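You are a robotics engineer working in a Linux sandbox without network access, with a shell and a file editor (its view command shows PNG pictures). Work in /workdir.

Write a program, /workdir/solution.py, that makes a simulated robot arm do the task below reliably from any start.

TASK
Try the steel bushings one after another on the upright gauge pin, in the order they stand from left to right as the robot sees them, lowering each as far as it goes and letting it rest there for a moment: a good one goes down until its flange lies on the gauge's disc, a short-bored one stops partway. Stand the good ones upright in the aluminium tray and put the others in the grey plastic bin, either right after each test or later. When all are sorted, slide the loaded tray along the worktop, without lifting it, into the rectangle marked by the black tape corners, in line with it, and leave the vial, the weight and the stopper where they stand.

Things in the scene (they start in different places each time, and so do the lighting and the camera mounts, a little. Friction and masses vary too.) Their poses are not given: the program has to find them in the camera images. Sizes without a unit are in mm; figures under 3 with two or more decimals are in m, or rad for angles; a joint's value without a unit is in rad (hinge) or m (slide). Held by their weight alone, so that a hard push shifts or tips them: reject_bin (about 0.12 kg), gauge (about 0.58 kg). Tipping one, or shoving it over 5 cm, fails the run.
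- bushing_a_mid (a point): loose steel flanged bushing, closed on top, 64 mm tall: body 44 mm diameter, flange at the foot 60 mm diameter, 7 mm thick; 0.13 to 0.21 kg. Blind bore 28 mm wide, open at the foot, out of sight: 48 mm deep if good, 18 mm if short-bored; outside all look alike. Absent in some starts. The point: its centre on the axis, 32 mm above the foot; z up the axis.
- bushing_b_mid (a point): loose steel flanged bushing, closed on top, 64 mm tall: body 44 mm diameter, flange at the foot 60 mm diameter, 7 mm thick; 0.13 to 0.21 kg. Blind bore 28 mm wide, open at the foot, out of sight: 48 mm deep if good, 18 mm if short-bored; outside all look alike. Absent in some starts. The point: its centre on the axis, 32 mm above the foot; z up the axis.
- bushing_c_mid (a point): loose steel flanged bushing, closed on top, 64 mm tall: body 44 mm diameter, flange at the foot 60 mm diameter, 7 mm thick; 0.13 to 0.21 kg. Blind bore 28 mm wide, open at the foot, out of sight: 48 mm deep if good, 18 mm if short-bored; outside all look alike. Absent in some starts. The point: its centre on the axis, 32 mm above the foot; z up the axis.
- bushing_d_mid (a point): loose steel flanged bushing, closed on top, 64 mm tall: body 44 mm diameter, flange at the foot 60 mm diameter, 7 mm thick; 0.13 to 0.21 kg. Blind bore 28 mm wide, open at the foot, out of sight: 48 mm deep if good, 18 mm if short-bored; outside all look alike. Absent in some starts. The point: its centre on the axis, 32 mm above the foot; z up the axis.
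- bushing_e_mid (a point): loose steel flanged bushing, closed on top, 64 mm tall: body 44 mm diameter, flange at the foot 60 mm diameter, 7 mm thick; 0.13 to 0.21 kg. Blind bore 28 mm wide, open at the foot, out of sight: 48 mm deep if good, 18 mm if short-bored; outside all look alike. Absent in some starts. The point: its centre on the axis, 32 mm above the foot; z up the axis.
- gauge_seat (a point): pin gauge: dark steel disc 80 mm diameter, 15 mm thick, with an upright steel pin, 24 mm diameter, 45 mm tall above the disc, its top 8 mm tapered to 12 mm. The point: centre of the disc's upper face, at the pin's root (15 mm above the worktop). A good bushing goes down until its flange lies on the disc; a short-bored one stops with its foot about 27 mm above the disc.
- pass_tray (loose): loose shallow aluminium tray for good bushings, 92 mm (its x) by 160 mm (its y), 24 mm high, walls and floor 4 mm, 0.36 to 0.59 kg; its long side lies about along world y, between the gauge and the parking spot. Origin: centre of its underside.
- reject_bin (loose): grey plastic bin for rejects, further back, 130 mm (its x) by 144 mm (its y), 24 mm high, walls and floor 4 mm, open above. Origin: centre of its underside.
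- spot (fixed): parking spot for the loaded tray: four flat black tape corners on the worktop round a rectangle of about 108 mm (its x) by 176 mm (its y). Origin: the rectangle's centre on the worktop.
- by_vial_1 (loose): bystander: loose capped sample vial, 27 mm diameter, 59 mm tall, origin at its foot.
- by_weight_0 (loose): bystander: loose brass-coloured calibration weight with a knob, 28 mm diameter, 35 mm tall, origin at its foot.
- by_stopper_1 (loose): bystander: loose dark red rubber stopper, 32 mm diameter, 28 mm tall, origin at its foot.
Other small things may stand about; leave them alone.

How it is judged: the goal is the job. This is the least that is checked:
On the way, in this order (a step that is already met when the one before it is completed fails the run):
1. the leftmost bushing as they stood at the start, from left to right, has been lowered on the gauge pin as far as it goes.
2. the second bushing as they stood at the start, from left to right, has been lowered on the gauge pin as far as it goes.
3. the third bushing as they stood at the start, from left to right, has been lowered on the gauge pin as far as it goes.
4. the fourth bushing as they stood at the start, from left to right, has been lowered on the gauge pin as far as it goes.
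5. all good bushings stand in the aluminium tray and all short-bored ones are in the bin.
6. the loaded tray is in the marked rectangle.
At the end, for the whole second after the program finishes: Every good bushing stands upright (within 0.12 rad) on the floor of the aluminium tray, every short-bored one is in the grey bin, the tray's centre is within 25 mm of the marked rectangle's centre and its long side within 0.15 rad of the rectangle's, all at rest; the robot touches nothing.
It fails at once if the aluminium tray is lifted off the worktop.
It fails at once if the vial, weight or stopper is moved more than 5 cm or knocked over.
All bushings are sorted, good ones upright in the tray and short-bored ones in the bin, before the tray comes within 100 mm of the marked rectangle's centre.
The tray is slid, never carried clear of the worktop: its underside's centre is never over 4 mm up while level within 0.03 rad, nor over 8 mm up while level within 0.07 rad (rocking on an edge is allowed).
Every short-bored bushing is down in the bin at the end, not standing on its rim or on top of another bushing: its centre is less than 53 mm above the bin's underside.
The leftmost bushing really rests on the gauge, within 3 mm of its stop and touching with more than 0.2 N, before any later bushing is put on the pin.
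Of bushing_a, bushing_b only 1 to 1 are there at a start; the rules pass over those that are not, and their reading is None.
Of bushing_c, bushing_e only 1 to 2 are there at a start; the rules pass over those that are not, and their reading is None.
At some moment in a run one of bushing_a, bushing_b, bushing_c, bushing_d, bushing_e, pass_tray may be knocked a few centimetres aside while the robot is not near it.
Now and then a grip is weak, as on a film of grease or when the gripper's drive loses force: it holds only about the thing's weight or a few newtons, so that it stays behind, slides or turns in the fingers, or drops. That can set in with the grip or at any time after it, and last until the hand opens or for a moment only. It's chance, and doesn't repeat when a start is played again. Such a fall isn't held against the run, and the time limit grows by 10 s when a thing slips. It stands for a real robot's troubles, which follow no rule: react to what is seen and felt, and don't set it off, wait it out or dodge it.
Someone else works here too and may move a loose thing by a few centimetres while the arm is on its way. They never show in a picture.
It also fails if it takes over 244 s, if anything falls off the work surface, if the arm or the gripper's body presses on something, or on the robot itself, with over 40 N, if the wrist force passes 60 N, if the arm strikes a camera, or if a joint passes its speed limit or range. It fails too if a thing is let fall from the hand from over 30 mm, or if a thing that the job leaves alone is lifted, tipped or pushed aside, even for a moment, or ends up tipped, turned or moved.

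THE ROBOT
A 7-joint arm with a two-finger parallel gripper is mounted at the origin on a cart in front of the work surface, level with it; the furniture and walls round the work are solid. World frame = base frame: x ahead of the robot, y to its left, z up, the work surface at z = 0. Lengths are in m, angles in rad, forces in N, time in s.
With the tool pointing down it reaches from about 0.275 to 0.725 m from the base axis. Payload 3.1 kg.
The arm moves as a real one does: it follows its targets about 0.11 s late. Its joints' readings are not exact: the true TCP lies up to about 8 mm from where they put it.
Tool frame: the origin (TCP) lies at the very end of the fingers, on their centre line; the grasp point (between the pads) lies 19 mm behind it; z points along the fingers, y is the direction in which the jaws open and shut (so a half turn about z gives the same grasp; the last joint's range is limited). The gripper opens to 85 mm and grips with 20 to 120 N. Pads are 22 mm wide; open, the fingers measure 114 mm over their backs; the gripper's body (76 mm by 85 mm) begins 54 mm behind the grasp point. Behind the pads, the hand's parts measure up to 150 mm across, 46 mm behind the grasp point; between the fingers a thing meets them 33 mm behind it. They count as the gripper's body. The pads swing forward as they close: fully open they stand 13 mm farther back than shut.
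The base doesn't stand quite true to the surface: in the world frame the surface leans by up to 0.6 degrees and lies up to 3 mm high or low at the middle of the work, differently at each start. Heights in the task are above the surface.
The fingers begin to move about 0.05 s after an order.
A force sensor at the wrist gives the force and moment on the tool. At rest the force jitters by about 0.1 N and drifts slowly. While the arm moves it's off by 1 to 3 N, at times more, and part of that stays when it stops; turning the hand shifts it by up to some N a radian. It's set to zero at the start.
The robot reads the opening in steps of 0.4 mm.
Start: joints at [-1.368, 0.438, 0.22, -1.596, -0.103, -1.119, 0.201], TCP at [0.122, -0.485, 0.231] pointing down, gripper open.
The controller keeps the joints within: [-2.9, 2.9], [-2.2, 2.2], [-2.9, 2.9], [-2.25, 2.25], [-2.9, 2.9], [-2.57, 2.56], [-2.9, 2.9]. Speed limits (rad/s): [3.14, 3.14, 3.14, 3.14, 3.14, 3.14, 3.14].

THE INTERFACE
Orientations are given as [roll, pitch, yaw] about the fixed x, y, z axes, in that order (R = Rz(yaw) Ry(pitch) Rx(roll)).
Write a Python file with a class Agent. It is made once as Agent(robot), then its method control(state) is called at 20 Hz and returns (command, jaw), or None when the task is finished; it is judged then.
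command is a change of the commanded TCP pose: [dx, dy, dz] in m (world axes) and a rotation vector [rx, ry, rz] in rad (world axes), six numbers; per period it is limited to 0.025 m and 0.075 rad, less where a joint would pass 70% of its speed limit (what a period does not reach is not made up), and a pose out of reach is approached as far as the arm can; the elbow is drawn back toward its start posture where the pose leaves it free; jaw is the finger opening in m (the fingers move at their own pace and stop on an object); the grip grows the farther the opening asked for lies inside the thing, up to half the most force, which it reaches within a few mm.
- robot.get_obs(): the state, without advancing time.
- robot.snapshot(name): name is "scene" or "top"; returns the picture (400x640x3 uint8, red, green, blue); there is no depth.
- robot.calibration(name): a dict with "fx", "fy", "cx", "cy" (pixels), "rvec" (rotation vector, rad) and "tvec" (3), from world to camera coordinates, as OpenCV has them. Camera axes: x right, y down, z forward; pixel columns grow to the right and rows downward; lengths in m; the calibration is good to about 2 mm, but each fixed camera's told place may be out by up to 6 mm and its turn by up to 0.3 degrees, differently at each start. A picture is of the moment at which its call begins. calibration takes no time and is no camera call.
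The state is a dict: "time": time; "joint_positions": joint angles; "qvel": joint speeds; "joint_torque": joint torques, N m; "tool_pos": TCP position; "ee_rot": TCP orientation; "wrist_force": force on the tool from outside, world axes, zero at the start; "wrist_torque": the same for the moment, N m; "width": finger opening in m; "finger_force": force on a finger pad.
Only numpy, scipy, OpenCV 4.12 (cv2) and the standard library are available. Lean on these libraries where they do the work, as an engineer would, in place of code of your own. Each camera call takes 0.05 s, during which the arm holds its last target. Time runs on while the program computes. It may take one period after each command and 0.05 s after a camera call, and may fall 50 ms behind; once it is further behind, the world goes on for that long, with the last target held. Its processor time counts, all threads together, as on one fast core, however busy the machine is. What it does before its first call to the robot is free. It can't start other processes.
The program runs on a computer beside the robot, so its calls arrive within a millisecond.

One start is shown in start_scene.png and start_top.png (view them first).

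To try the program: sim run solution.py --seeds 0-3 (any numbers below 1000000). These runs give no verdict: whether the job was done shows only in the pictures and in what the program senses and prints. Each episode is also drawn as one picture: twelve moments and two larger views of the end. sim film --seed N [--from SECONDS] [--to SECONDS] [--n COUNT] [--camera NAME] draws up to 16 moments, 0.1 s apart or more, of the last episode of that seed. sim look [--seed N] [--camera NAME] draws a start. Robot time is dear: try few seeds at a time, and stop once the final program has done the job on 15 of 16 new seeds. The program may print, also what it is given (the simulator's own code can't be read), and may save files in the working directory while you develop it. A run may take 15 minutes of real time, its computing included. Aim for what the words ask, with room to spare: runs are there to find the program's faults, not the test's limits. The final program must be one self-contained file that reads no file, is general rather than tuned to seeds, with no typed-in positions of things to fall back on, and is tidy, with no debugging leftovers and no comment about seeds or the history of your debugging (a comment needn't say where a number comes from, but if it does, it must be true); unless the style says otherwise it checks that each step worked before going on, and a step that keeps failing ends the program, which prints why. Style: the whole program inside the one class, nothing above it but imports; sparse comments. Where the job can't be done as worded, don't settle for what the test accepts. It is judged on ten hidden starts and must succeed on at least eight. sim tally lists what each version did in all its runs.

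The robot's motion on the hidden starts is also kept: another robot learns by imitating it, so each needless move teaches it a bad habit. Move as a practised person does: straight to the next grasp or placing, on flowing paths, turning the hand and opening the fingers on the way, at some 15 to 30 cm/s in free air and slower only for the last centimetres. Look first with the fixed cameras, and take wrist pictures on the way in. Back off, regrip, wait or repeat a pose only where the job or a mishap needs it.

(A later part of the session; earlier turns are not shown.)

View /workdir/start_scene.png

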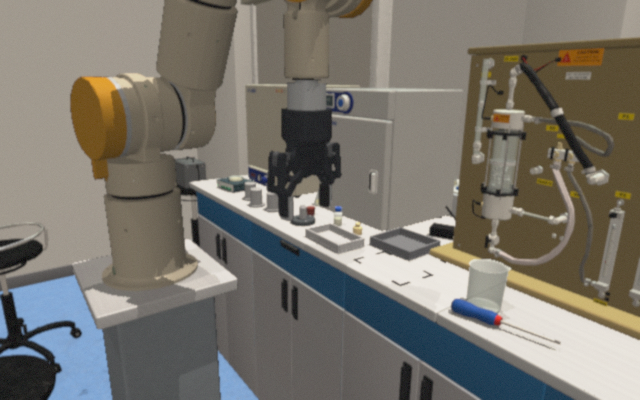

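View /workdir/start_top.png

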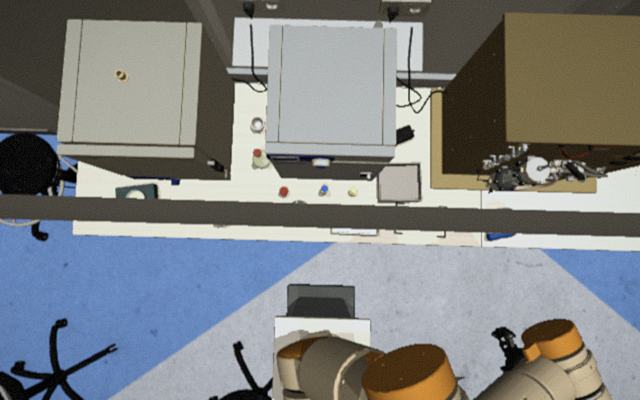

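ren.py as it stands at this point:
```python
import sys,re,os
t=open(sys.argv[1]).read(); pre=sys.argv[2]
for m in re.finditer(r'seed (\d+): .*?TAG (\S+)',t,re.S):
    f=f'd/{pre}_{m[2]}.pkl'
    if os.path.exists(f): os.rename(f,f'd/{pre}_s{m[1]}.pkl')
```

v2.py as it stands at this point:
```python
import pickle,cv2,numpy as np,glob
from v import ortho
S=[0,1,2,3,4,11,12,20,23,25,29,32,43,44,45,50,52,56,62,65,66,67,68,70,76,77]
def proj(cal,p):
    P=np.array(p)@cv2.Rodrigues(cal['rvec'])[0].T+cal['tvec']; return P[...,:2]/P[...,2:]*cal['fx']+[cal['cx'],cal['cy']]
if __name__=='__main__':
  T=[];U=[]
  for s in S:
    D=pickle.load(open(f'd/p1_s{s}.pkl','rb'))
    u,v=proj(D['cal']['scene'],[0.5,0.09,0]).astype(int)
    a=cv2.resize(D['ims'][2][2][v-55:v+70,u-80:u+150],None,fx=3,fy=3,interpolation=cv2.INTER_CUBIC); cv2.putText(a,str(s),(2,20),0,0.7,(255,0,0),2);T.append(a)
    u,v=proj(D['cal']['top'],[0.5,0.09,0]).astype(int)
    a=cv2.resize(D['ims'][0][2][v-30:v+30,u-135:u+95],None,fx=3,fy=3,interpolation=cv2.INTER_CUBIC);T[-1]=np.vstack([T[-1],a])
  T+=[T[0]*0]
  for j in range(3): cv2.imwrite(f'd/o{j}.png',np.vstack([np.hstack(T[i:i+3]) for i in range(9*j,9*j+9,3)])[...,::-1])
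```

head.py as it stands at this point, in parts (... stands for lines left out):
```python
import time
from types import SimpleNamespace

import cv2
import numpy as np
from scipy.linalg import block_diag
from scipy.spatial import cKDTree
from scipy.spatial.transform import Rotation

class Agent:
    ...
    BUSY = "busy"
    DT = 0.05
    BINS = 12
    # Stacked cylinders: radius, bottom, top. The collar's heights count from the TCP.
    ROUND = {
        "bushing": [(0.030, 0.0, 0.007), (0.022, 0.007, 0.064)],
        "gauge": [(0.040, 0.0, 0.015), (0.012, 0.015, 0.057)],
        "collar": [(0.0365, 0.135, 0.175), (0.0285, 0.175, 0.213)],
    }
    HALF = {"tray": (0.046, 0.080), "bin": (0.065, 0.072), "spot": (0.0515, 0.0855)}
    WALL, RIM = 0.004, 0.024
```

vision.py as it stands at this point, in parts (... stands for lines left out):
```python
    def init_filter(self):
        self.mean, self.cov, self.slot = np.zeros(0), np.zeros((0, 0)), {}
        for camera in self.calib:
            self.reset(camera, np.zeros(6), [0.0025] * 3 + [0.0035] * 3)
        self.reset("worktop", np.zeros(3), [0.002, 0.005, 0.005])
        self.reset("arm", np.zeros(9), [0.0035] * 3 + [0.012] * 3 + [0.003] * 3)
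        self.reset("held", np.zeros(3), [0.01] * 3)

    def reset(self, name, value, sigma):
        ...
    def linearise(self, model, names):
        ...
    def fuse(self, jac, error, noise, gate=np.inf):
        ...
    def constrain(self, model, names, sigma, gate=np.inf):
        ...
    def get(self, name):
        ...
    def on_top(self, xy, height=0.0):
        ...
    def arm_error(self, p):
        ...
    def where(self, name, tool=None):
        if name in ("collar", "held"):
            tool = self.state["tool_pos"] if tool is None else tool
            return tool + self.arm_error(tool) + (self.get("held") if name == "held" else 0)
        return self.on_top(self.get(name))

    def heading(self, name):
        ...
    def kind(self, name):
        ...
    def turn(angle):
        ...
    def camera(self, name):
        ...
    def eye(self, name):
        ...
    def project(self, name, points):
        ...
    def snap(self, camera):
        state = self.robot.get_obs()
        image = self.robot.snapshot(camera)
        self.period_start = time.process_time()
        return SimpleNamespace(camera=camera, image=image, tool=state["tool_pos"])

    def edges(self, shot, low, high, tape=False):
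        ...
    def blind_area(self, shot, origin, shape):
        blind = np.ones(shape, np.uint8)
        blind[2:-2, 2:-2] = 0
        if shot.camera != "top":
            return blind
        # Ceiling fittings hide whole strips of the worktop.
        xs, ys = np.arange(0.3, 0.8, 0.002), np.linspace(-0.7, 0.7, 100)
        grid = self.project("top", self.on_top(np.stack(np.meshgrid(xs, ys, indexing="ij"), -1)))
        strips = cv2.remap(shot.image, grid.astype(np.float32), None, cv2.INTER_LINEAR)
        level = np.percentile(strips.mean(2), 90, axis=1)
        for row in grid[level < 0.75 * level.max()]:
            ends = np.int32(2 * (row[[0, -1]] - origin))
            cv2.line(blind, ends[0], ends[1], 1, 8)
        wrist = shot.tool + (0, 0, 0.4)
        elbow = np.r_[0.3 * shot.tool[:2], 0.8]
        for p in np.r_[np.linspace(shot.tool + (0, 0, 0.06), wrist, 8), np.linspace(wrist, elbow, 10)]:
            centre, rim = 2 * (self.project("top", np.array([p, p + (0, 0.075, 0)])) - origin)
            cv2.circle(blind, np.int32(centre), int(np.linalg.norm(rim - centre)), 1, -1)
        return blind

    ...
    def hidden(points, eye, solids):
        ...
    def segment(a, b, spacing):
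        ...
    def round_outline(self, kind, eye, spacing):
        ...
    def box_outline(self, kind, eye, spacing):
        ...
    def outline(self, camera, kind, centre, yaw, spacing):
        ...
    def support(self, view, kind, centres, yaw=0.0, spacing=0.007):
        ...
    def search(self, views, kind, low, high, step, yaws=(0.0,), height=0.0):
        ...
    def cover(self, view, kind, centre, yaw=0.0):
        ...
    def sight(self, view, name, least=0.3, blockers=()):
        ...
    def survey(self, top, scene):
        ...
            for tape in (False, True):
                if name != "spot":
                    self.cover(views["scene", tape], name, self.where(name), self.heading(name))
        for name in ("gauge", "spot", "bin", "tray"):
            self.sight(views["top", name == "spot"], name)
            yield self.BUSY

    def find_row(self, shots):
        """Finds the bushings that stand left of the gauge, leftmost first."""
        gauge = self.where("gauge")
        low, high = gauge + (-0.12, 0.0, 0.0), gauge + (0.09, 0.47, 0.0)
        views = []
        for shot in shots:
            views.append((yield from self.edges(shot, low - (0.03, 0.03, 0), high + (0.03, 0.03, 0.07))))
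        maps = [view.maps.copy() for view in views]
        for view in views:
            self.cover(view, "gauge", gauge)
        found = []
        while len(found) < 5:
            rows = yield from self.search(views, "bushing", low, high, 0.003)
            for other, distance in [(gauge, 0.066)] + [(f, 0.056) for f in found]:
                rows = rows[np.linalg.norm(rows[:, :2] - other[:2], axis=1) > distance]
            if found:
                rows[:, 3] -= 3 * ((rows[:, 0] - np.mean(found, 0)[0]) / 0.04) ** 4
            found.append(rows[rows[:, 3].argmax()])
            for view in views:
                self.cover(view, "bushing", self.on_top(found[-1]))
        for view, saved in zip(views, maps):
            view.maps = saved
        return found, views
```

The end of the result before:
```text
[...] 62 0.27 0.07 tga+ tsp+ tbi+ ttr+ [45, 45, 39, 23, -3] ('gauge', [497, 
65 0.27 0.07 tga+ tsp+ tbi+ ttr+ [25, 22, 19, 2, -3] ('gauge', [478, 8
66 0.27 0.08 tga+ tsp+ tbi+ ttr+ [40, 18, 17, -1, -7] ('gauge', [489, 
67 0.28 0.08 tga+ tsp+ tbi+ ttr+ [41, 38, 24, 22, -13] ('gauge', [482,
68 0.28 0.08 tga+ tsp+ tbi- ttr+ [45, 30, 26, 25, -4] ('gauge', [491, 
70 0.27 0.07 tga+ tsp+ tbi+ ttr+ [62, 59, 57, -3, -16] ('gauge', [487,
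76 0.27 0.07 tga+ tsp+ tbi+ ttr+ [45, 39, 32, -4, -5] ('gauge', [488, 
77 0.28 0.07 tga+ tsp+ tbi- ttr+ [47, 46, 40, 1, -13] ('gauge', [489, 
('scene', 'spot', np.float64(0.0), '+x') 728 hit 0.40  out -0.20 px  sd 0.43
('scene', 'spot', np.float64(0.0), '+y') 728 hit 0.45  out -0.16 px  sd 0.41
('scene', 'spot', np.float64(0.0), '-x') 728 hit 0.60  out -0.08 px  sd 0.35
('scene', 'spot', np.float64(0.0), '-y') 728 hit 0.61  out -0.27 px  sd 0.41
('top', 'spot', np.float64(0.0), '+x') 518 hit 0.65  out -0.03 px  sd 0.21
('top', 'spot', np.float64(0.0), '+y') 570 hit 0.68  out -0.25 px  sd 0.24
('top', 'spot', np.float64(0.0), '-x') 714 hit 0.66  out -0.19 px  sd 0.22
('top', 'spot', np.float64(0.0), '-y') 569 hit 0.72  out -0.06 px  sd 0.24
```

```bash
cd /workdir; python3 - <<'E'
h=open('head.py').read()
h=h.replace('"spot": (0.0515, 0.0855)','"spot": (0.051, 0.085)').replace("import time\n","import time\nfrom collections import deque\n")
h+='''    DISC, PIN_TOP, SHORT_STOP = 0.015, 0.060, 0.042
    GRIP_HEIGHT, CARRY, CLEAR = 0.028, 0.088, 0.105
    OPEN, SHUT, LET_GO, PUSHER = 0.082, 0.036, 0.060, 0.046
    FAST = 0.25

    def __init__(self, robot):
        cv2.setNumThreads(1)
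        self.robot = robot
        self.calib = {name: robot.calibration(name) for name in ("scene", "top")}
        self.init_filter()
        self.read(robot.get_obs())
        self.command = self.tool.copy()
        self.trail = deque([self.tool.copy()] * 8, maxlen=8)
        self.smoothing = np.hanning(10)[1:-1] / np.hanning(10).sum()
        self.sent = deque([(self.now, self.tool[:3].copy())], maxlen=8)
        self.route, self.droop, self.lead = [], np.zeros(3), 0.0
        self.jaw, self.touching = self.OPEN, False
        self.row, self.placed, self.found = [], {"tray": [], "bin": []}, 0
        self.job = self.run()

    def control(self, state):
        self.period_start = time.process_time()
        before = self.now
        self.read(state)
        try:
            while next(self.job) is self.BUSY and time.process_time() - self.period_start < 0.025:
                pass
        except StopIteration:
            return None
        except RuntimeError as reason:
            print("Stopped:", reason)
            return None
        return self.follow(min(2, max(1, round((self.now - before) / self.DT)))), self.jaw

    def read(self, state):
        self.now, self.force, self.torque = state["time"], state["wrist_force"], state["wrist_torque"]
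        self.width, self.squeeze = state["width"], state["finger_force"]
        self.rotation = Rotation.from_euler("xyz", state["ee_rot"])
        # A pose is x, y, z and the heading of the line along which the jaws move.
        self.tool = np.r_[state["tool_pos"], state["ee_rot"][2] + np.pi / 2]
'''
open('head.py','w').write(h)
v=open('vision.py').read()
v=v.replace('''            tool = self.state["tool_pos"] if tool is None else tool
            return tool + self.arm_error(tool) + (self.get("held") if name == "held" else 0)
''','''            tool = self.tool if tool is None else tool
            offset = self.turn(tool[3]) @ self.get("held") if name == "held" else 0
            return tool[:3] + self.arm_error(tool) + offset
''')
v=v.replace('''        return self.on_top(self.get(name))
''','''        return self.on_top(self.get(name), self.floor(name))

    def floor(self, name):
        return self.WALL * any(name in names for names in self.placed.values())
''')
v=v.replace('''        self.reset("held", np.zeros(3), [0.01] * 3)
''','''        for name in ("held", "before"):
            self.reset(name, np.zeros(3), [0.01] * 3)
''')
v=v.replace('''        state = self.robot.get_obs()
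        image = self.robot.snapshot(camera)
        self.period_start = time.process_time()
        return SimpleNamespace(camera=camera, image=image, tool=state["tool_pos"])
''','''        self.lead = 0.5
        yield
        shot = SimpleNamespace(camera=camera, tool=self.tool, image=self.robot.snapshot(camera))
        self.read(self.robot.get_obs())
        self.period_start = time.process_time()
        return shot

    def snap_both(self):
        return [(yield from self.snap("top")), (yield from self.snap("scene"))]
''')
v=v.replace("wrist = shot.tool + (0, 0, 0.4)","wrist = shot.tool[:3] + (0, 0, 0.4)").replace("np.linspace(shot.tool + (0, 0, 0.06)","np.linspace(shot.tool[:3] + (0, 0, 0.06)")
v=v[:v.index('    def find_row')]+'''    def bushings(self):
        return self.row + self.placed["tray"] + self.placed["bin"]

    def refit(self, name, views, guess, sigma):
        """Measures a thing afresh; what was known of it still counts unless it has moved."""
        size = len(guess)
        old = self.get(name)

        def change():
            return self.get(name) - self.get("before")[:size]

        self.reset("before", np.r_[old, 0.0][:3], [0.3] * 3)
        self.constrain(change, [name, "before"], [0.0006, 0.0006, 0.003 if name in self.HALF else 0.0006][:size])
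        self.reset(name, guess, sigma)
        seen = [self.sight(view, name, 0.22, self.bushings()) for view in views]
        if not self.constrain(change, [name, "before"], [1e-4] * size, 3.5 if any(seen) else np.inf):
            print(f"{name} has moved by {np.round(1000 * (self.get(name) - old))} mm")
        return any(seen)

    def scan_row(self, shots, expected):
        """Lists the bushings that stand left of the gauge, leftmost first."""
        gauge = self.where("gauge")
        low, high = gauge + (-0.1, 0.0, 0.0), gauge + (0.09, 0.45, 0.0)
        views = []
        for shot in shots:
            views.append((yield from self.edges(shot, low - (0.03, 0.03, 0), high + (0.03, 0.03, 0.07))))
        maps = [view.maps.copy() for view in views]
        for view in views:
            self.cover(view, "gauge", gauge)
        spots = []
        while len(spots) + len(self.bushings()) - len(self.row) < 4:
            rows = yield from self.search(views, "bushing", low, high, 0.003)
            for other, distance in [(gauge, 0.066)] + [(s, 0.056) for s in spots]:
                rows = rows[np.linalg.norm(rows[:, :2] - other[:2], axis=1) > distance]
            if spots:
                rows[:, 3] -= np.minimum(3 * ((rows[:, 0] - np.mean(spots, 0)[0]) / 0.04) ** 4, 14)
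            best = rows[rows[:, 3].argmax()]
            if best[3] < (2 if len(spots) < expected else 10 if self.found else 5):
                break
            spots.append(best[:2])
            for view in views:
                self.cover(view, "bushing", self.on_top(best))
        for view, saved in zip(views, maps):
            view.maps = saved
        known, self.row = self.row, []
        spots.sort(key=lambda s: -s[1])
        for spot in spots:
            name = next((n for n in known if np.linalg.norm(self.get(n) - spot) < 0.02), None)
            if name is None:
                self.found += 1
                name = f"bushing {self.found}"
                self.reset(name, spot, [0.01] * 2)
            self.row.append(name)
        for name, spot in zip(self.row[::-1], spots[::-1]):
            self.refit(name, views, spot, [0.008] * 2)
            yield self.BUSY

    def track(self, name, shots, reach=0.06):
        """Looks for a thing round its last place, in case it has been moved."""
        kind, centre, boxy = self.kind(name), self.where(name), name in self.HALF
        margin = np.r_[np.add(self.HALF.get(name, (0.04, 0.04)), reach), 0.0]
        views, bare = [], []
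        for shot in shots:
            view = yield from self.edges(shot, centre - margin, centre + margin + (0, 0, 0.07))
            for other in self.bushings():
                if other != name:
                    self.cover(view, "bushing", self.where(other))
            views.append(view)
        yaws = self.heading(name) + np.arange(-4, 5) * 0.07 if boxy else (0.0,)
        rows = yield from self.search(views, kind, centre - reach, centre + reach,
                                      0.004 if boxy else 0.003, yaws, self.floor(name))
        distance = np.linalg.norm(rows[:, :2] - centre[:2], axis=1)
        best = rows[np.argmax(rows[:, 3] - np.minimum(distance / 0.003, 6))]
        size = 2 + boxy
        return best[3] > 4 and self.refit(name, views, best[:size], [0.008, 0.008, 0.06][:size])

    def watch_hand(self, shot, holding=False):
        """Sights the hand, and the bushing in it, to tie the arm to the cameras."""
        margin = np.array([0.05, 0.05, 0.0])
        view = yield from self.edges(shot, shot.tool[:3] - margin - (0, 0, 0.07), shot.tool[:3] + margin + (0, 0, 0.22))
        self.sight(view, "collar")
        return holding and self.refit("held", [view], self.get("held"), [0.002, 0.005, 0.01])
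'''
v=v.replace("views, bare = [], []","views = []")
open('vision.py','w').write(v)
E
cat > motion.py <<'E'

    # ---- motion ----

    def reference(self):
        return self.smoothing @ np.array(self.trail)

    def follow(self, periods):
        """Runs a point along the route; its recent trail, averaged, is the smooth target."""
        for _ in range(periods):
            previous, point, left = self.reference(), self.trail[-1].copy(), self.DT
            while self.route and left > 0:
                goal, speed = self.route[0]
                needed = max(np.linalg.norm((goal - point)[:3]) / speed, abs(goal[3] - point[3]) / 1.0, 1e-9)
                point += (goal - point) * min(1.0, left / needed)
                left -= needed
                if left >= 0:
                    self.route.pop(0)
            self.trail.append(point)
        stride = self.reference() - previous
        trust = 0.0 if self.touching else 0.15 / (1 + (np.linalg.norm(stride[:3]) / 0.002) ** 2)
        times, points = zip(*self.sent)
        delayed = np.array([np.interp(self.now - 0.13, times, c) for c in np.transpose(points)])
        self.droop += trust * (self.tool[:3] - delayed - self.droop)
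        step = self.reference() + self.lead * stride - np.r_[self.droop, 0] - self.command
        step[:3] *= min(1.0, 0.025 / (np.linalg.norm(step[:3]) + 1e-9))
        step[3] = np.clip(step[3], -0.07, 0.07)
        self.command += step
        self.lead = 0.0
        self.sent.append((self.now, self.command[:3].copy()))
        level = np.cross(self.rotation.apply([0, 0, 1]), [0, 0, -1])
        return np.r_[step[:3], 0.5 * trust * level[:2], step[3]]

    def halt(self, pose=None):
        self.route = []
        self.trail.extend([self.reference() if pose is None else pose] * 8)

    def nudge(self, offset):
        offset = np.r_[offset, 0.0]
        self.trail.extend([p + offset for p in self.trail])
        self.route = [(goal + offset, speed) for goal, speed in self.route]

    def pose(self, point, yaw, holding=False):
        """The pose that brings the TCP, or the held bushing's foot, to a point."""
        point = point - (self.turn(yaw) @ self.get("held") if holding else 0)
        return np.r_[point - self.arm_error(point), yaw]

    def travel(self, above):
        """Up to the height of a pose first, if need be, then straight to it."""
        point = self.trail[-1]
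        self.route = [(above, self.FAST)]
        if point[2] < above[2] - 0.004:
            self.route.insert(0, (np.r_[point[:2], above[2], point[3]], 0.2))

    def gap(self, pose):
        return np.linalg.norm((self.tool - pose)[:2])

    def wait(self, seconds):
        end = self.now + seconds - 1e-6
        while self.now < end:
            yield

    def arrive(self):
        while self.route:
            yield
        yield from self.wait(0.4)

    def jaw_heading(self, centre, others, opening, wanted):
        """The heading nearest the wanted one at which the fingers clear the other bushings."""
        angles = np.radians(np.arange(-30, 80, 5))
        room = np.full(len(angles), 0.012)
        for other in others:
            local = np.abs([(self.where(other) - centre) @ self.turn(a) for a in angles])[:, :2]
            outside = np.maximum(local - (opening / 2 + 0.018, 0.014), 0)
            room = np.minimum(room, np.linalg.norm(outside, axis=1) - 0.022)
        return angles[np.argmax(room - 0.003 * np.abs(angles - wanted))]

    def lower(self, stops, yielding=0.0):
        """Goes down through (pose, speed) stops until something bears the load; returns that load."""
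        self.route = list(stops)
        recent, load = deque([self.force] * 4, maxlen=4), np.zeros(3)
        slow, resting = stops[0][0][2] + 0.002, None
        try:
            while self.route or self.reference()[2] > stops[-1][0][2] + 0.0005:
                yield
                self.check_grip()
                if self.tool[2] > slow:
                    recent.append(self.force)
                    continue
                self.touching = True
                resting = np.mean(recent, 0) if resting is None else resting
                load = self.force - resting
                if load[2] > 3.5:
                    self.halt(np.r_[self.reference()[:2], self.tool[2] - 0.0003, self.reference()[3]])
                    return load
                side = np.linalg.norm(load[:2])
                if side > 1.5:
                    self.nudge(np.r_[load[:2] / side * min(yielding * (side - 1.5), 0.001), 0])
            return None
        finally:
            self.touching = False

    def check_grip(self):
        pass

    # ---- the job ----

    def pick(self, name):
        yaw = self.jaw_heading(self.where(name), self.row[1:], self.OPEN, 0.8)

        def at(height):
            return self.pose(self.on_top(self.get(name), height), yaw)

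        self.travel(at(self.CLEAR))
        self.jaw = self.OPEN
        while self.gap(at(0)) > 0.25:
            yield
        yield from self.track(name, (yield from self.snap_both()))
        self.travel(at(self.CLEAR))
        while self.route:
            yield
        self.route = [(at(0.075), 0.08)]
        yield from self.wait(0.15)
        shot = yield from self.snap("scene")
        yield from self.watch_hand(shot)
        yield from self.track(name, [shot])
        self.route = [(at(0.07), 0.12), (at(self.GRIP_HEIGHT), 0.1)]
        yield from self.arrive()
        self.jaw = self.SHUT
        yield from self.wait(0.7)
        self.row.remove(name)
        self.reset("held", [0, 0, -self.GRIP_HEIGHT], [0.0005, 0.02, 0.02])
        self.constrain(lambda: ((self.where("held") - self.where(name)) @ self.turn(self.tool[3]))[1:],
                       ["held", "arm", "worktop", name], [0.001, 0.0003])
        shot = yield from self.snap("scene")
        self.travel(self.pose(self.on_top(self.get("gauge"), self.CARRY), yaw, True))
        yield from self.watch_hand(shot, True)

    def gauge(self):
        yaw = self.trail[-1][3]

        def at(height):
            return self.pose(self.on_top(self.get("gauge"), height), yaw, True)

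        self.travel(at(self.CARRY))
        while self.route:
            yield
        self.route = [(at(0.072), 0.06)]
        yield from self.wait(0.15)
        shot = yield from self.snap("scene")
        yield from self.watch_hand(shot, True)
        yield from self.track("gauge", [shot])
        load = yield from self.lower([(at(0.066), 0.06), (at(0.037), 0.025), (at(0.023), 0.06), (at(0.005), 0.02)], 0.0003)
        self.touching = True
        yield from self.wait(0.3)
        shot = yield from self.snap("scene")
        yield from self.watch_hand(shot, True)
        yield from self.wait(0.2)
        height = self.where("held")[2] - self.where("gauge")[2]
        print('height', height, load, self.where("held") - self.where("gauge"))
        good = height < 0.028
        stop = self.DISC if good else self.SHORT_STOP
        self.constrain(lambda: self.where("held") - self.on_top(self.get("gauge"), stop),
                       ["held", "arm", "worktop", "gauge"], [0.0012, 0.0012, 0.0007], 5)
        self.touching = False
        return good

    def place(self, name, box):
        slots = {"tray": [(0, 0.0355), (0, -0.0355), (0, 0)], "bin": [(-0.022, 0.029), (-0.022, -0.032), (0.03, 0), (0, 0)]}
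        slot = np.r_[slots[box][len(self.placed[box])], 0]

        def target():
            return self.where(box) + self.turn(self.heading(box)) @ slot

        yaw = self.jaw_heading(target(), self.placed[box], self.LET_GO, self.trail[-1][3])

        def at(height):
            return self.pose(target() + (0, 0, height), yaw, True)

        self.travel(at(self.CARRY))
        while self.gap(at(0)) > 0.1:
            yield
        yield from self.track(box, (yield from self.snap_both()))
        self.travel(at(self.CARRY))
        while self.route:
            yield
        load = yield from self.lower([(at(0.034), 0.15), (at(0.011), 0.05), (at(-0.006), 0.02)])
        print('place', load, self.where("held") - target())
        self.touching = True
        self.jaw = self.LET_GO
        self.placed[box].append(name)
        self.reset(name, self.where("held")[:2], [0.002] * 2)
        shots = yield from self.snap_both()
        yield from self.wait(0.1)
        self.touching = False
        self.route = [(np.r_[self.trail[-1][:2], self.CLEAR, yaw], 0.2)]
        yield from self.scan_row(shots, len(self.row))

    def park(self):
        def behind(centre, yaw, gap, height):
            point = centre + self.turn(yaw) @ (0, self.HALF["tray"][1] + 0.011 + gap, 0)
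            return self.pose(self.on_top(point, height), yaw)

        self.travel(behind(self.where("tray"), self.heading("tray"), 0.008, self.CLEAR))
        while len(self.route) > 1:
            yield
        yield from self.wait(0.2)
        self.jaw = self.PUSHER
        yield from self.track("tray", (yield from self.snap_both()))
        start, yaw = self.where("tray"), self.heading("tray")
        self.travel(behind(start, yaw, 0.008, self.CLEAR))
        self.route += [(behind(start, yaw, 0.008, 0.012), 0.12), (behind(start, yaw, -0.002, 0.012), 0.03),
                       (behind(self.where("spot"), self.heading("spot"), 0, 0.012), 0.1)]
        yield from self.arrive()
        self.route = [(behind(self.where("spot"), self.heading("spot"), 0.01, 0.015), 0.08),
                      (behind(self.where("spot"), self.heading("spot"), 0.02, self.CLEAR), 0.2)]
        self.placed["tray"] = []
        self.reset("tray", self.get("spot"), [0.01, 0.01, 0.1])
        yield from self.arrive()
        yield from self.track("tray", (yield from self.snap_both()))
        print('tray-spot', self.get("tray") - self.get("spot"))

    def run(self):
        top = yield from self.snap("top")
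        # The hand hides the row at the start, so the scene picture is taken as it swings to the front.
        x, y, z, yaw = self.tool
        radius = np.hypot(x, y)
        bearings = np.linspace(np.arctan2(y, x), 0, 7)[1:]
        self.route = [(np.r_[0.9 * radius * np.cos(b), 0.9 * radius * np.sin(b), z, yaw + 0.07 * k], self.FAST)
                      for k, b in enumerate(bearings, 1)]
        while np.hypot(self.tool[0] - x, self.tool[1] - y) < 0.22:
            yield
        scene = yield from self.snap("scene")
        yield from self.survey(top, scene)
        yield from self.watch_hand(scene)
        yield from self.scan_row([top, scene], 3)
        while self.row:
            name = self.row[0]
            yield from self.pick(name)
            good = yield from self.gauge()
            yield from self.place(name, "tray" if good else "bin")
        yield from self.park()
E
cat > dev.py <<'E'


import pickle as _pk
_Base = Agent
class Agent(_Base):
    def __init__(s, robot):
        s.L = {'st': [], 'shots': [], 'ev': []}
        super().__init__(robot)
        s.L['cal'] = s.calib
        s.tag = '%.5f' % s.calib['top']['tvec'][0]
        print('TAG', s.tag)
    def snap(s, c):
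        shot = yield from super().snap(c)
        s.L['shots'].append((s.now, shot, s.mean.copy(), dict(s.slot)))
        return shot
    def sight(s, view, name, *a, **k):
        r = super().sight(view, name, *a, **k)
        s.L['ev'].append((s.now, view.camera, name, r, getattr(s,'_last',None))); s._last=None
        return r
    def fuse(s, jac, e, n, gate=np.inf):
        s._last = (e.copy(), np.sqrt(np.diag(jac @ s.cov @ jac.T + n)))
        return super().fuse(jac, e, n, gate)
    def control(s, st):
        try:
            r = super().control(st)
        except Exception:
            import traceback; print(traceback.format_exc()); r = None
        g = s.job; names = []
        while g is not None and getattr(g, 'gi_frame', None): names.append(g.gi_code.co_name); g = g.gi_yieldfrom
        s.L['st'].append((st, s.reference(), s.command.copy(), s.jaw, '/'.join(names[1:]), s.droop.copy()))
        if r is None:
            s.L['mean'], s.L['slot'] = s.mean, s.slot
            _pk.dump(s.L, open('d/r_%s.pkl' % s.tag, 'wb'))
        return r
E
cat > go.sh <<'E'
cat head.py vision.py motion.py > solution.py; cat solution.py dev.py > devrun.py
sim run devrun.py --seeds $1 > log.txt; python3 ren.py log.txt r; cat log.txt >> alllogs.txt; grep -v -e TAG -e 'printed:' log.txt | sed 's/(forces smoothed.*limit)//'
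E
cat > pl.py <<'E'
import pickle,sys,numpy as np
np.set_printoptions(suppress=True,linewidth=200)
L=pickle.load(open(f'd/r_s{sys.argv[1]}.pkl','rb'))
if len(sys.argv)>2:
  for st,ref,cmd,jaw,n,dr in L['st']:
    if float(sys.argv[2])<=st['time']<=float(sys.argv[3]): print('%.2f'%st['time'],(st['tool_pos']*1e3).round(1),'ref',(ref[:3]*1e3).round(1),'F',st['wrist_force'].round(1),'T',(st['wrist_torque']*1e3).round().astype(int),'w%.1f ff%.0f'%(st['width']*1e3,st['finger_force']),n)
else:
  for t,c,n,r,l in L['ev']: print('%.2f'%t,c,n,r,*([l[0].round(2),l[1].round(2)] if l else []))
  for n,i in L['slot'].items(): print(n,(L['mean'][i]*1e3).round(1))
E
time bash go.sh 2; python3 pl.py 2
```

```text
seed 2: stopped at 12.04 s: the arm or the gripper's body pressed on something with over 40 N (gripper body on incubator_c2) (12.04 s, 0.05 s of it while the program computed)
  peaks : {'wrist_N': 40.68, 'joint_speed': 0.54}; upsets: ['gauge was moved 19 mm at 3.3 s']
    bushing 1 has moved by [ 2. -5.] mm
    gauge has moved by [17. -8.] mm
    height 0.04210930803424759 [-2.22256602  0.60158171 17.79794947] [ 0.00121398 -0.00210667  0.04210931]
seed 2 drawn, picture: /workdir/pics/film_29_2.png
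1 run

real	0m24.330s
user	0m0.052s
sys	0m0.009s
Traceback (most recent call last):
  File "/workdir/pl.py", line 3, in <module>
    L=pickle.load(open(f'd/r_s{sys.argv[1]}.pkl','rb'))
                  ~~~~^^^^^^^^^^^^^^^^^^^^^^^^^^^^^^^^
FileNotFoundError: [Errno 2] No such file or directory: 'd/r_s2.pkl'
```

View /workdir/pics/film_29_2.png

```bash
cd /workdir; sim film --seed 2 --from 10.8 --to 12.04 --n 4 --camera scene;  sim film --seed 2 --from 11.5 --to 12.04 --n 2 --camera top
```

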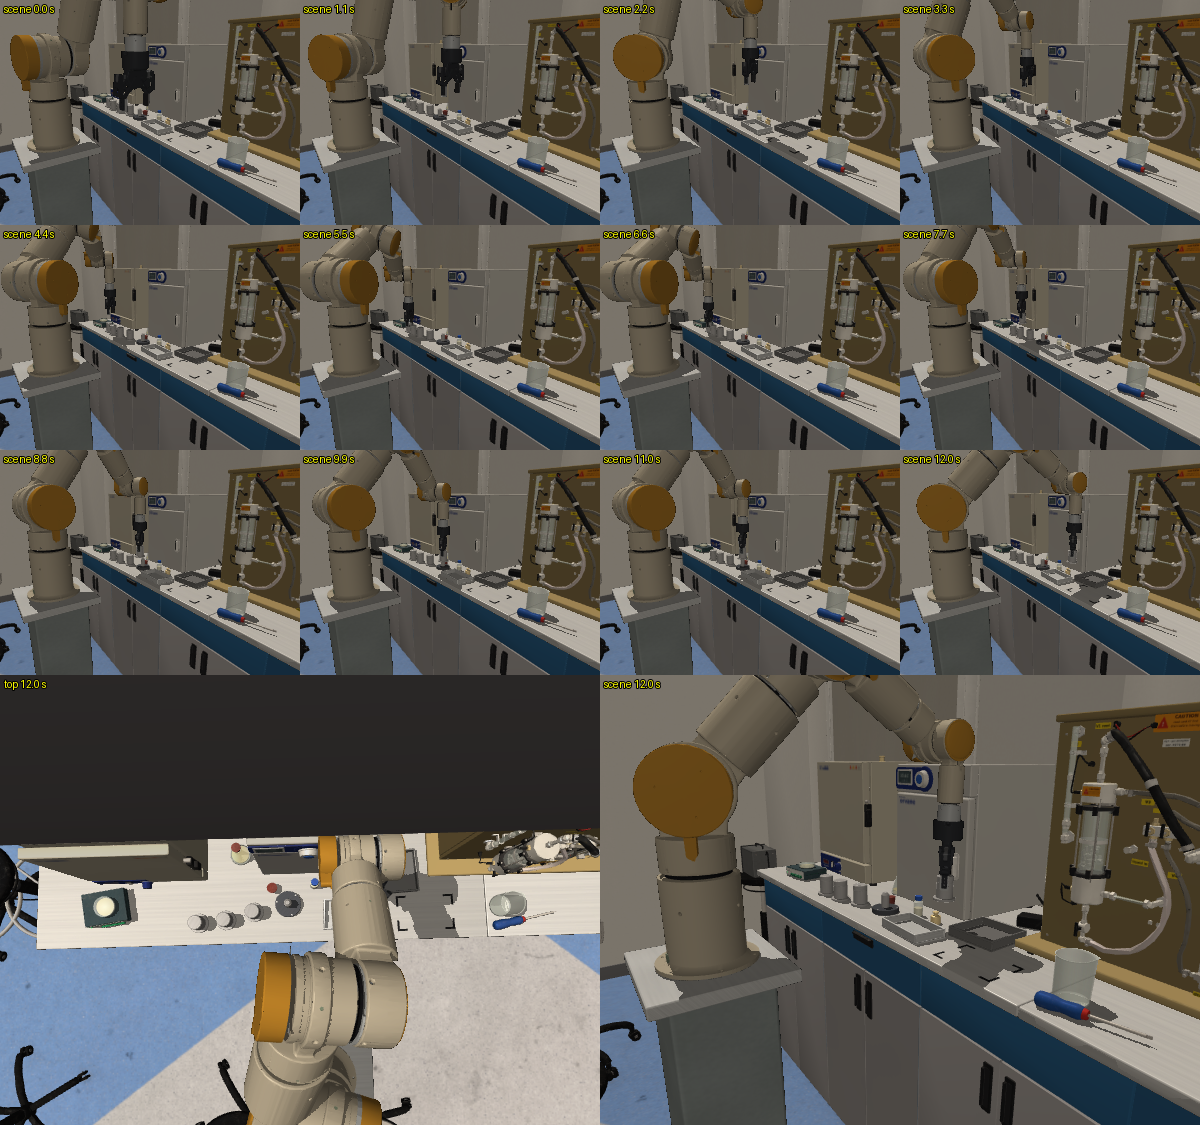

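```text
picture: /workdir/pics/part_0_2.png
picture: /workdir/pics/part_1_2.png
```

```bash
cd /workdir; python3 - <<'E'
import pickle,cv2,numpy as np
D=pickle.load(open('d/p1_s45.pkl','rb'))
def crop(im,x0,y0,w,h,s):
    a=cv2.resize(im[y0:y0+h,x0:x0+w],None,fx=s,fy=s,interpolation=cv2.INTER_CUBIC)
    for x in range(x0,x0+w,20): cv2.putText(a,str(x),((x-x0)*s,12),0,.45,(255,0,0)); cv2.line(a,((x-x0)*s+2,0),((x-x0)*s+2,h*s),(255,0,0),1)
    for y in range(y0,y0+h,20): cv2.putText(a,str(y),(0,(y-y0)*s),0,.45,(255,0,0)); cv2.line(a,(0,(y-y0)*s+2),(w*s,(y-y0)*s+2),(255,0,0),1)
    return a
cv2.imwrite('d/o.png',np.hstack([crop(D['ims'][2][2],280,60,200,200,5),crop(D['ims'][0][2],260,60,200,200,5)])[...,::-1])
E
```

View /workdir/d/o.png

View /workdir/pics/part_1_2.png

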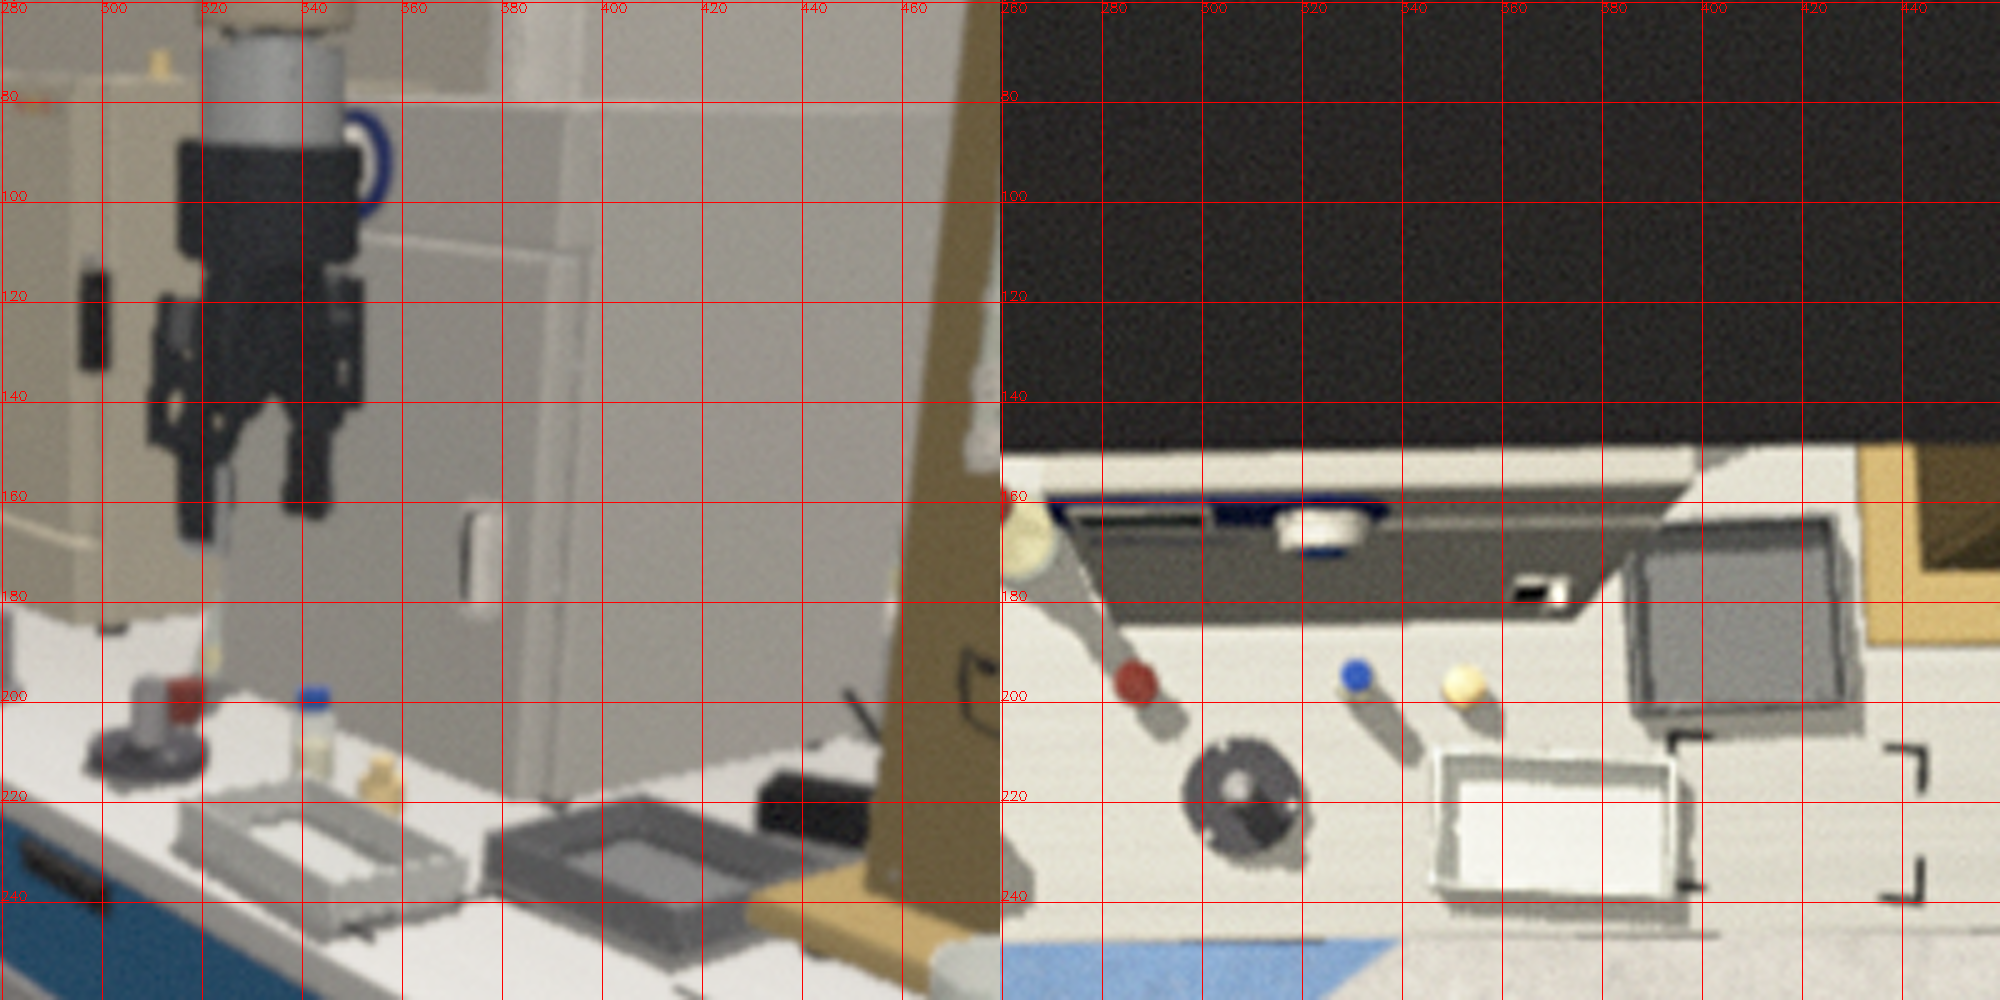

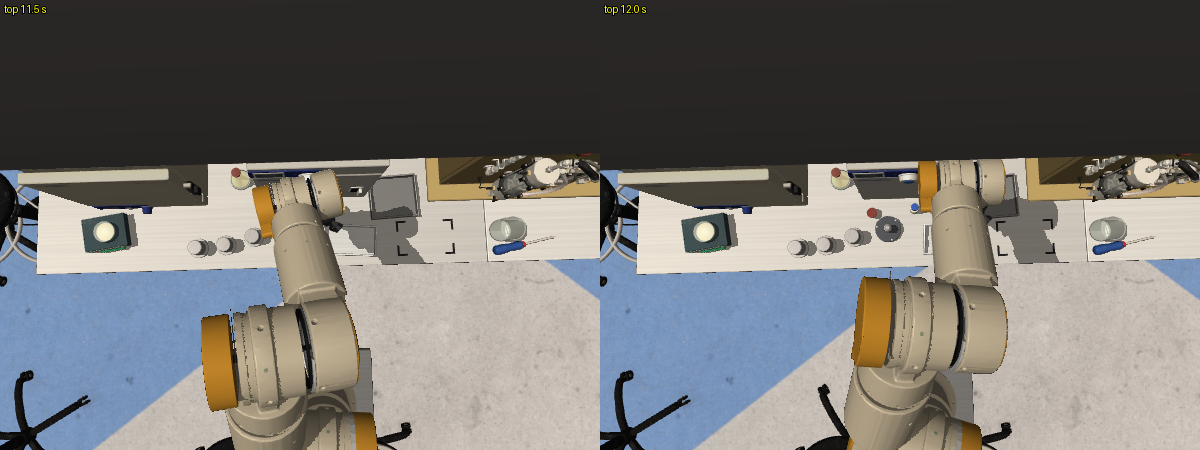

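```bash
cd /workdir; python3 - <<'E'
import pickle,cv2,numpy as np
D=pickle.load(open('d/p1_s45.pkl','rb'))
def Pm(c): return np.array([[c['fx'],0,c['cx']],[0,c['fy'],c['cy']],[0,0,1]])@np.c_[cv2.Rodrigues(c['rvec'])[0],c['tvec']]
for n,a,b in [('door bottom right',(383,219),(374,183)),('top right',(391.5,81),(398,156)),('handle top',(377,161),(372,177)),('knob',(352,92),(324,168)),('board corner',(430,238),(433,188))]:
    X=cv2.triangulatePoints(Pm(D['cal']['scene']),Pm(D['cal']['top']),np.array(a,float),np.array(b,float)); print(n,(X[:3]/X[3]).T.round(3))
E
```

```text
door bottom right [[ 0.615 -0.151  0.028]]
top right [[ 0.614 -0.151  0.424]]
handle top [[ 0.605 -0.121  0.199]]
knob [[0.602 0.018 0.386]]
board corner [[ 0.596 -0.346  0.037]]
```

```bash
cd /workdir; cat > kin.py <<'E'
import pickle,cv2,numpy as np,glob
from scipy.spatial.transform import Rotation as Ro
from scipy.optimize import least_squares
def fk(q,d):
    R=np.eye(3);p=np.zeros(3);out=[]
    for i,(ax,sg,l) in enumerate([('z',1,d[0]),('y',1,0),('z',1,d[1]),('y',-1,0),('z',1,d[2]),('y',-1,0),('z',1,d[3])]):
        R=R@Ro.from_euler(ax,sg*q[i]).as_matrix(); p=p+R[:,2]*l; out.append((p,R))
    return out
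if __name__=='__main__':
  st=pickle.load(open('d/p1_s45.pkl','rb'))['st']+pickle.load(open('d/p0_0.0564.pkl','rb'))['st']
  r=least_squares(lambda d:np.concatenate([fk(s['joint_positions'],d)[-1][0]-s['tool_pos'] for s in st]),[.3,.4,.4,.3]); print(r.x,np.abs(r.fun).max())
  from v2 import proj
  D=pickle.load(open('d/p1_s45.pkl','rb')); T=[]
  for k in (3,0):
    c,s,im=D['ims'][k]; p,R=fk(s['joint_positions'],r.x)[4]
    u,v=proj(D['cal'][c],p).astype(int); im=cv2.copyMakeBorder(im,0,100,0,100,0)
    a=cv2.resize(im[v-90:v+90,u-90:u+90],None,fx=5,fy=5,interpolation=cv2.INTER_CUBIC)
    for t in np.arange(-.1,.101,.02):
      for rr in (-.06,-.04,0,.04,.06):
        q=(proj(D['cal'][c],p+R[:,1]*t+np.cross(R[:,1],[0,0,1])*rr)-[u-90,v-90]+.5)*5; cv2.circle(a,q.astype(int),3,(255,0,0) if rr else (0,0,255),-1)
    T.append(a)
  cv2.imwrite('d/o.png',np.hstack(T)[...,::-1])
E
python3 kin.py
```

View /workdir/d/o.png

```text
[1.63736611 0.86927822 0.18448888 2.12063665] 0.03850075138060577
Traceback (most recent call last):
  File "/workdir/kin.py", line 17, in <module>
    a=cv2.resize(im[v-90:v+90,u-90:u+90],None,fx=5,fy=5,interpolation=cv2.INTER_CUBIC)
cv2.error: OpenCV(4.12.0) /io/opencv/modules/imgproc/src/resize.cpp:4208: error: (-215:Assertion failed) !ssize.empty() in function 'resize'
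```

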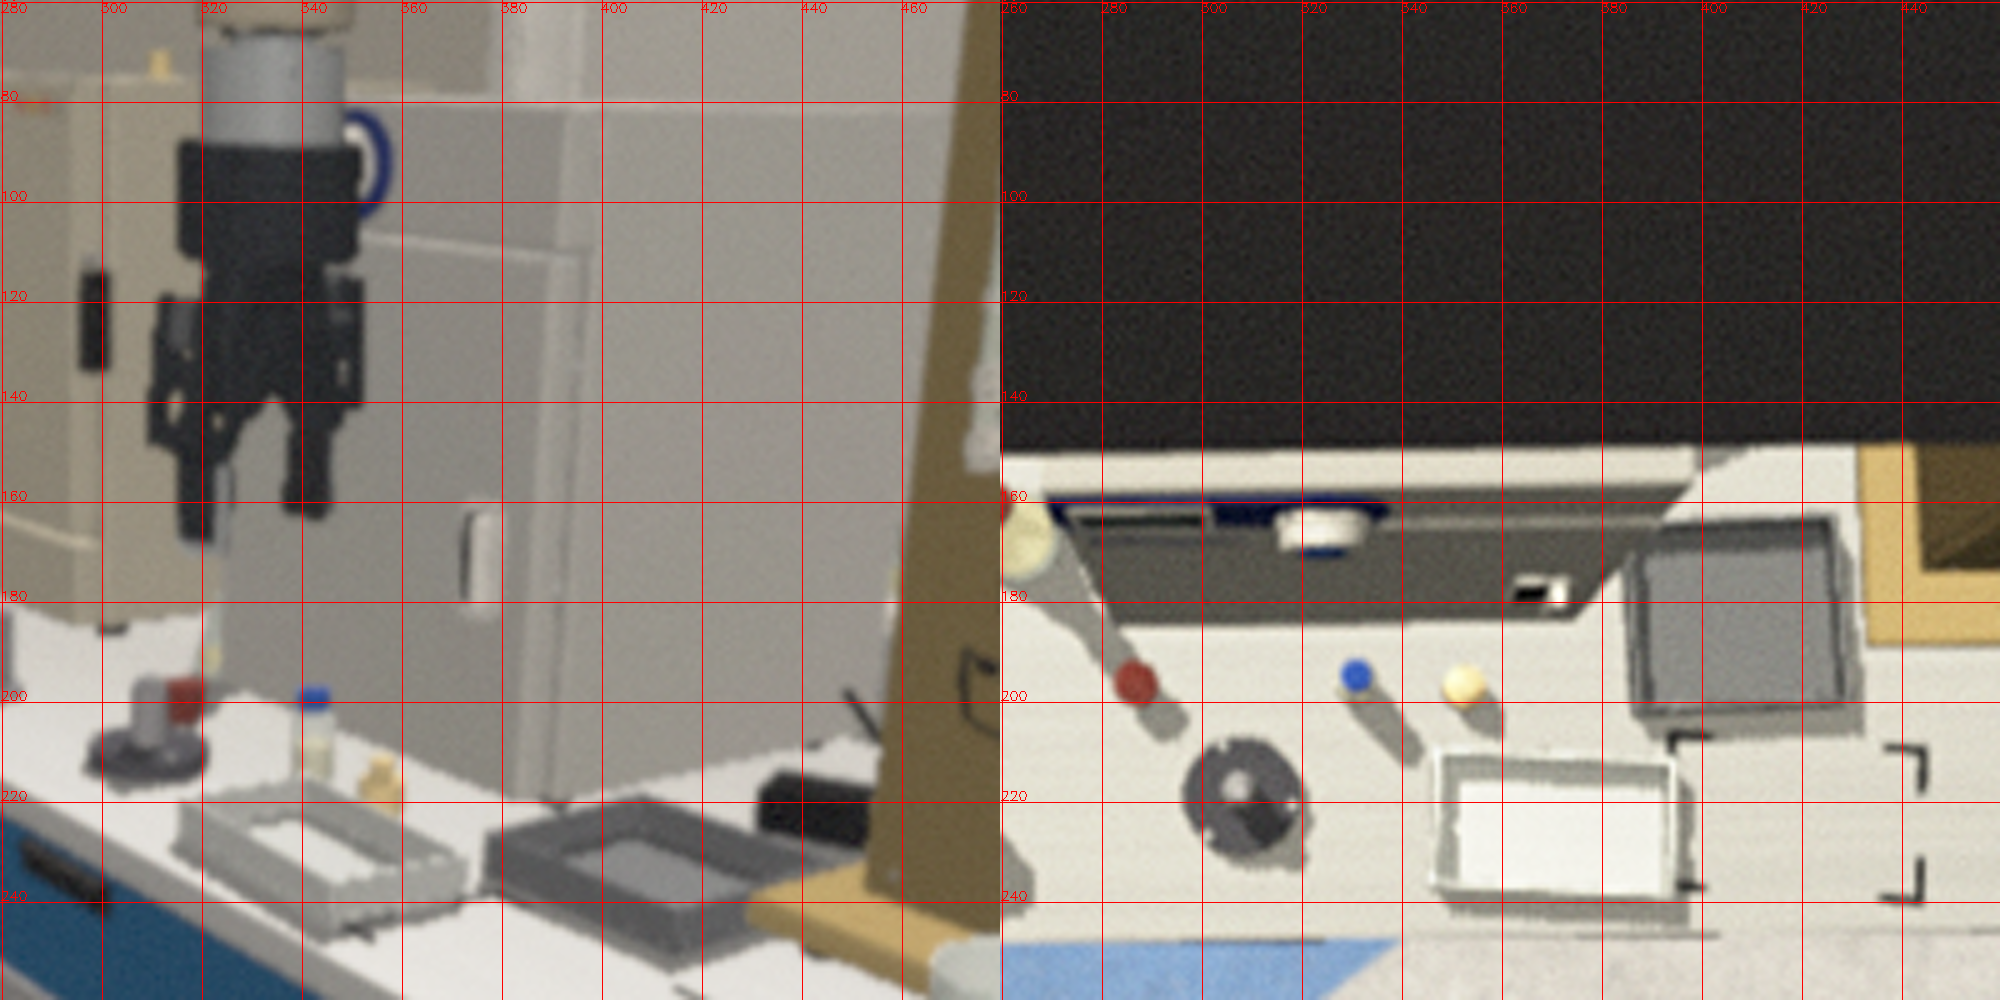

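```bash
cd /workdir; python3 - <<'E'
s=open('kin.py').read()
s=s.replace("p=p+R[:,2]*l;","p=p+R[:,2]*l+R[:,1]*{1:d[4],3:d[5],5:d[6]}.get(i,0);").replace("r=least_squares(lambda d:np.concatenate([fk(s['joint_positions'],d)[-1][0]-s['tool_pos'] for s in st]),[.3,.4,.4,.3])","x0=np.array([.36,.4,.4,.37,0,0,0]); r=least_squares(lambda d:np.concatenate([fk(s['joint_positions'],d)[-1][0]-s['tool_pos'] for s in st]+[(d-x0)*1e-3]),x0); print(Ro.from_matrix(fk(st[0]['joint_positions'],x0)[-1][1]).as_euler('xyz'),st[0]['ee_rot'])")
open('kin.py','w').write(s)
E
python3 kin.py
```

```text
[ 3.13994237 -0.00778753  1.81754721] [-3.13993933  0.00778689 -1.32365399]
[ 0.36596203  0.41668932  0.32678199  0.36030017  0.1193948  -0.09933465
 -0.07401043] 0.00011939479679620221
```

View /workdir/d/o.png

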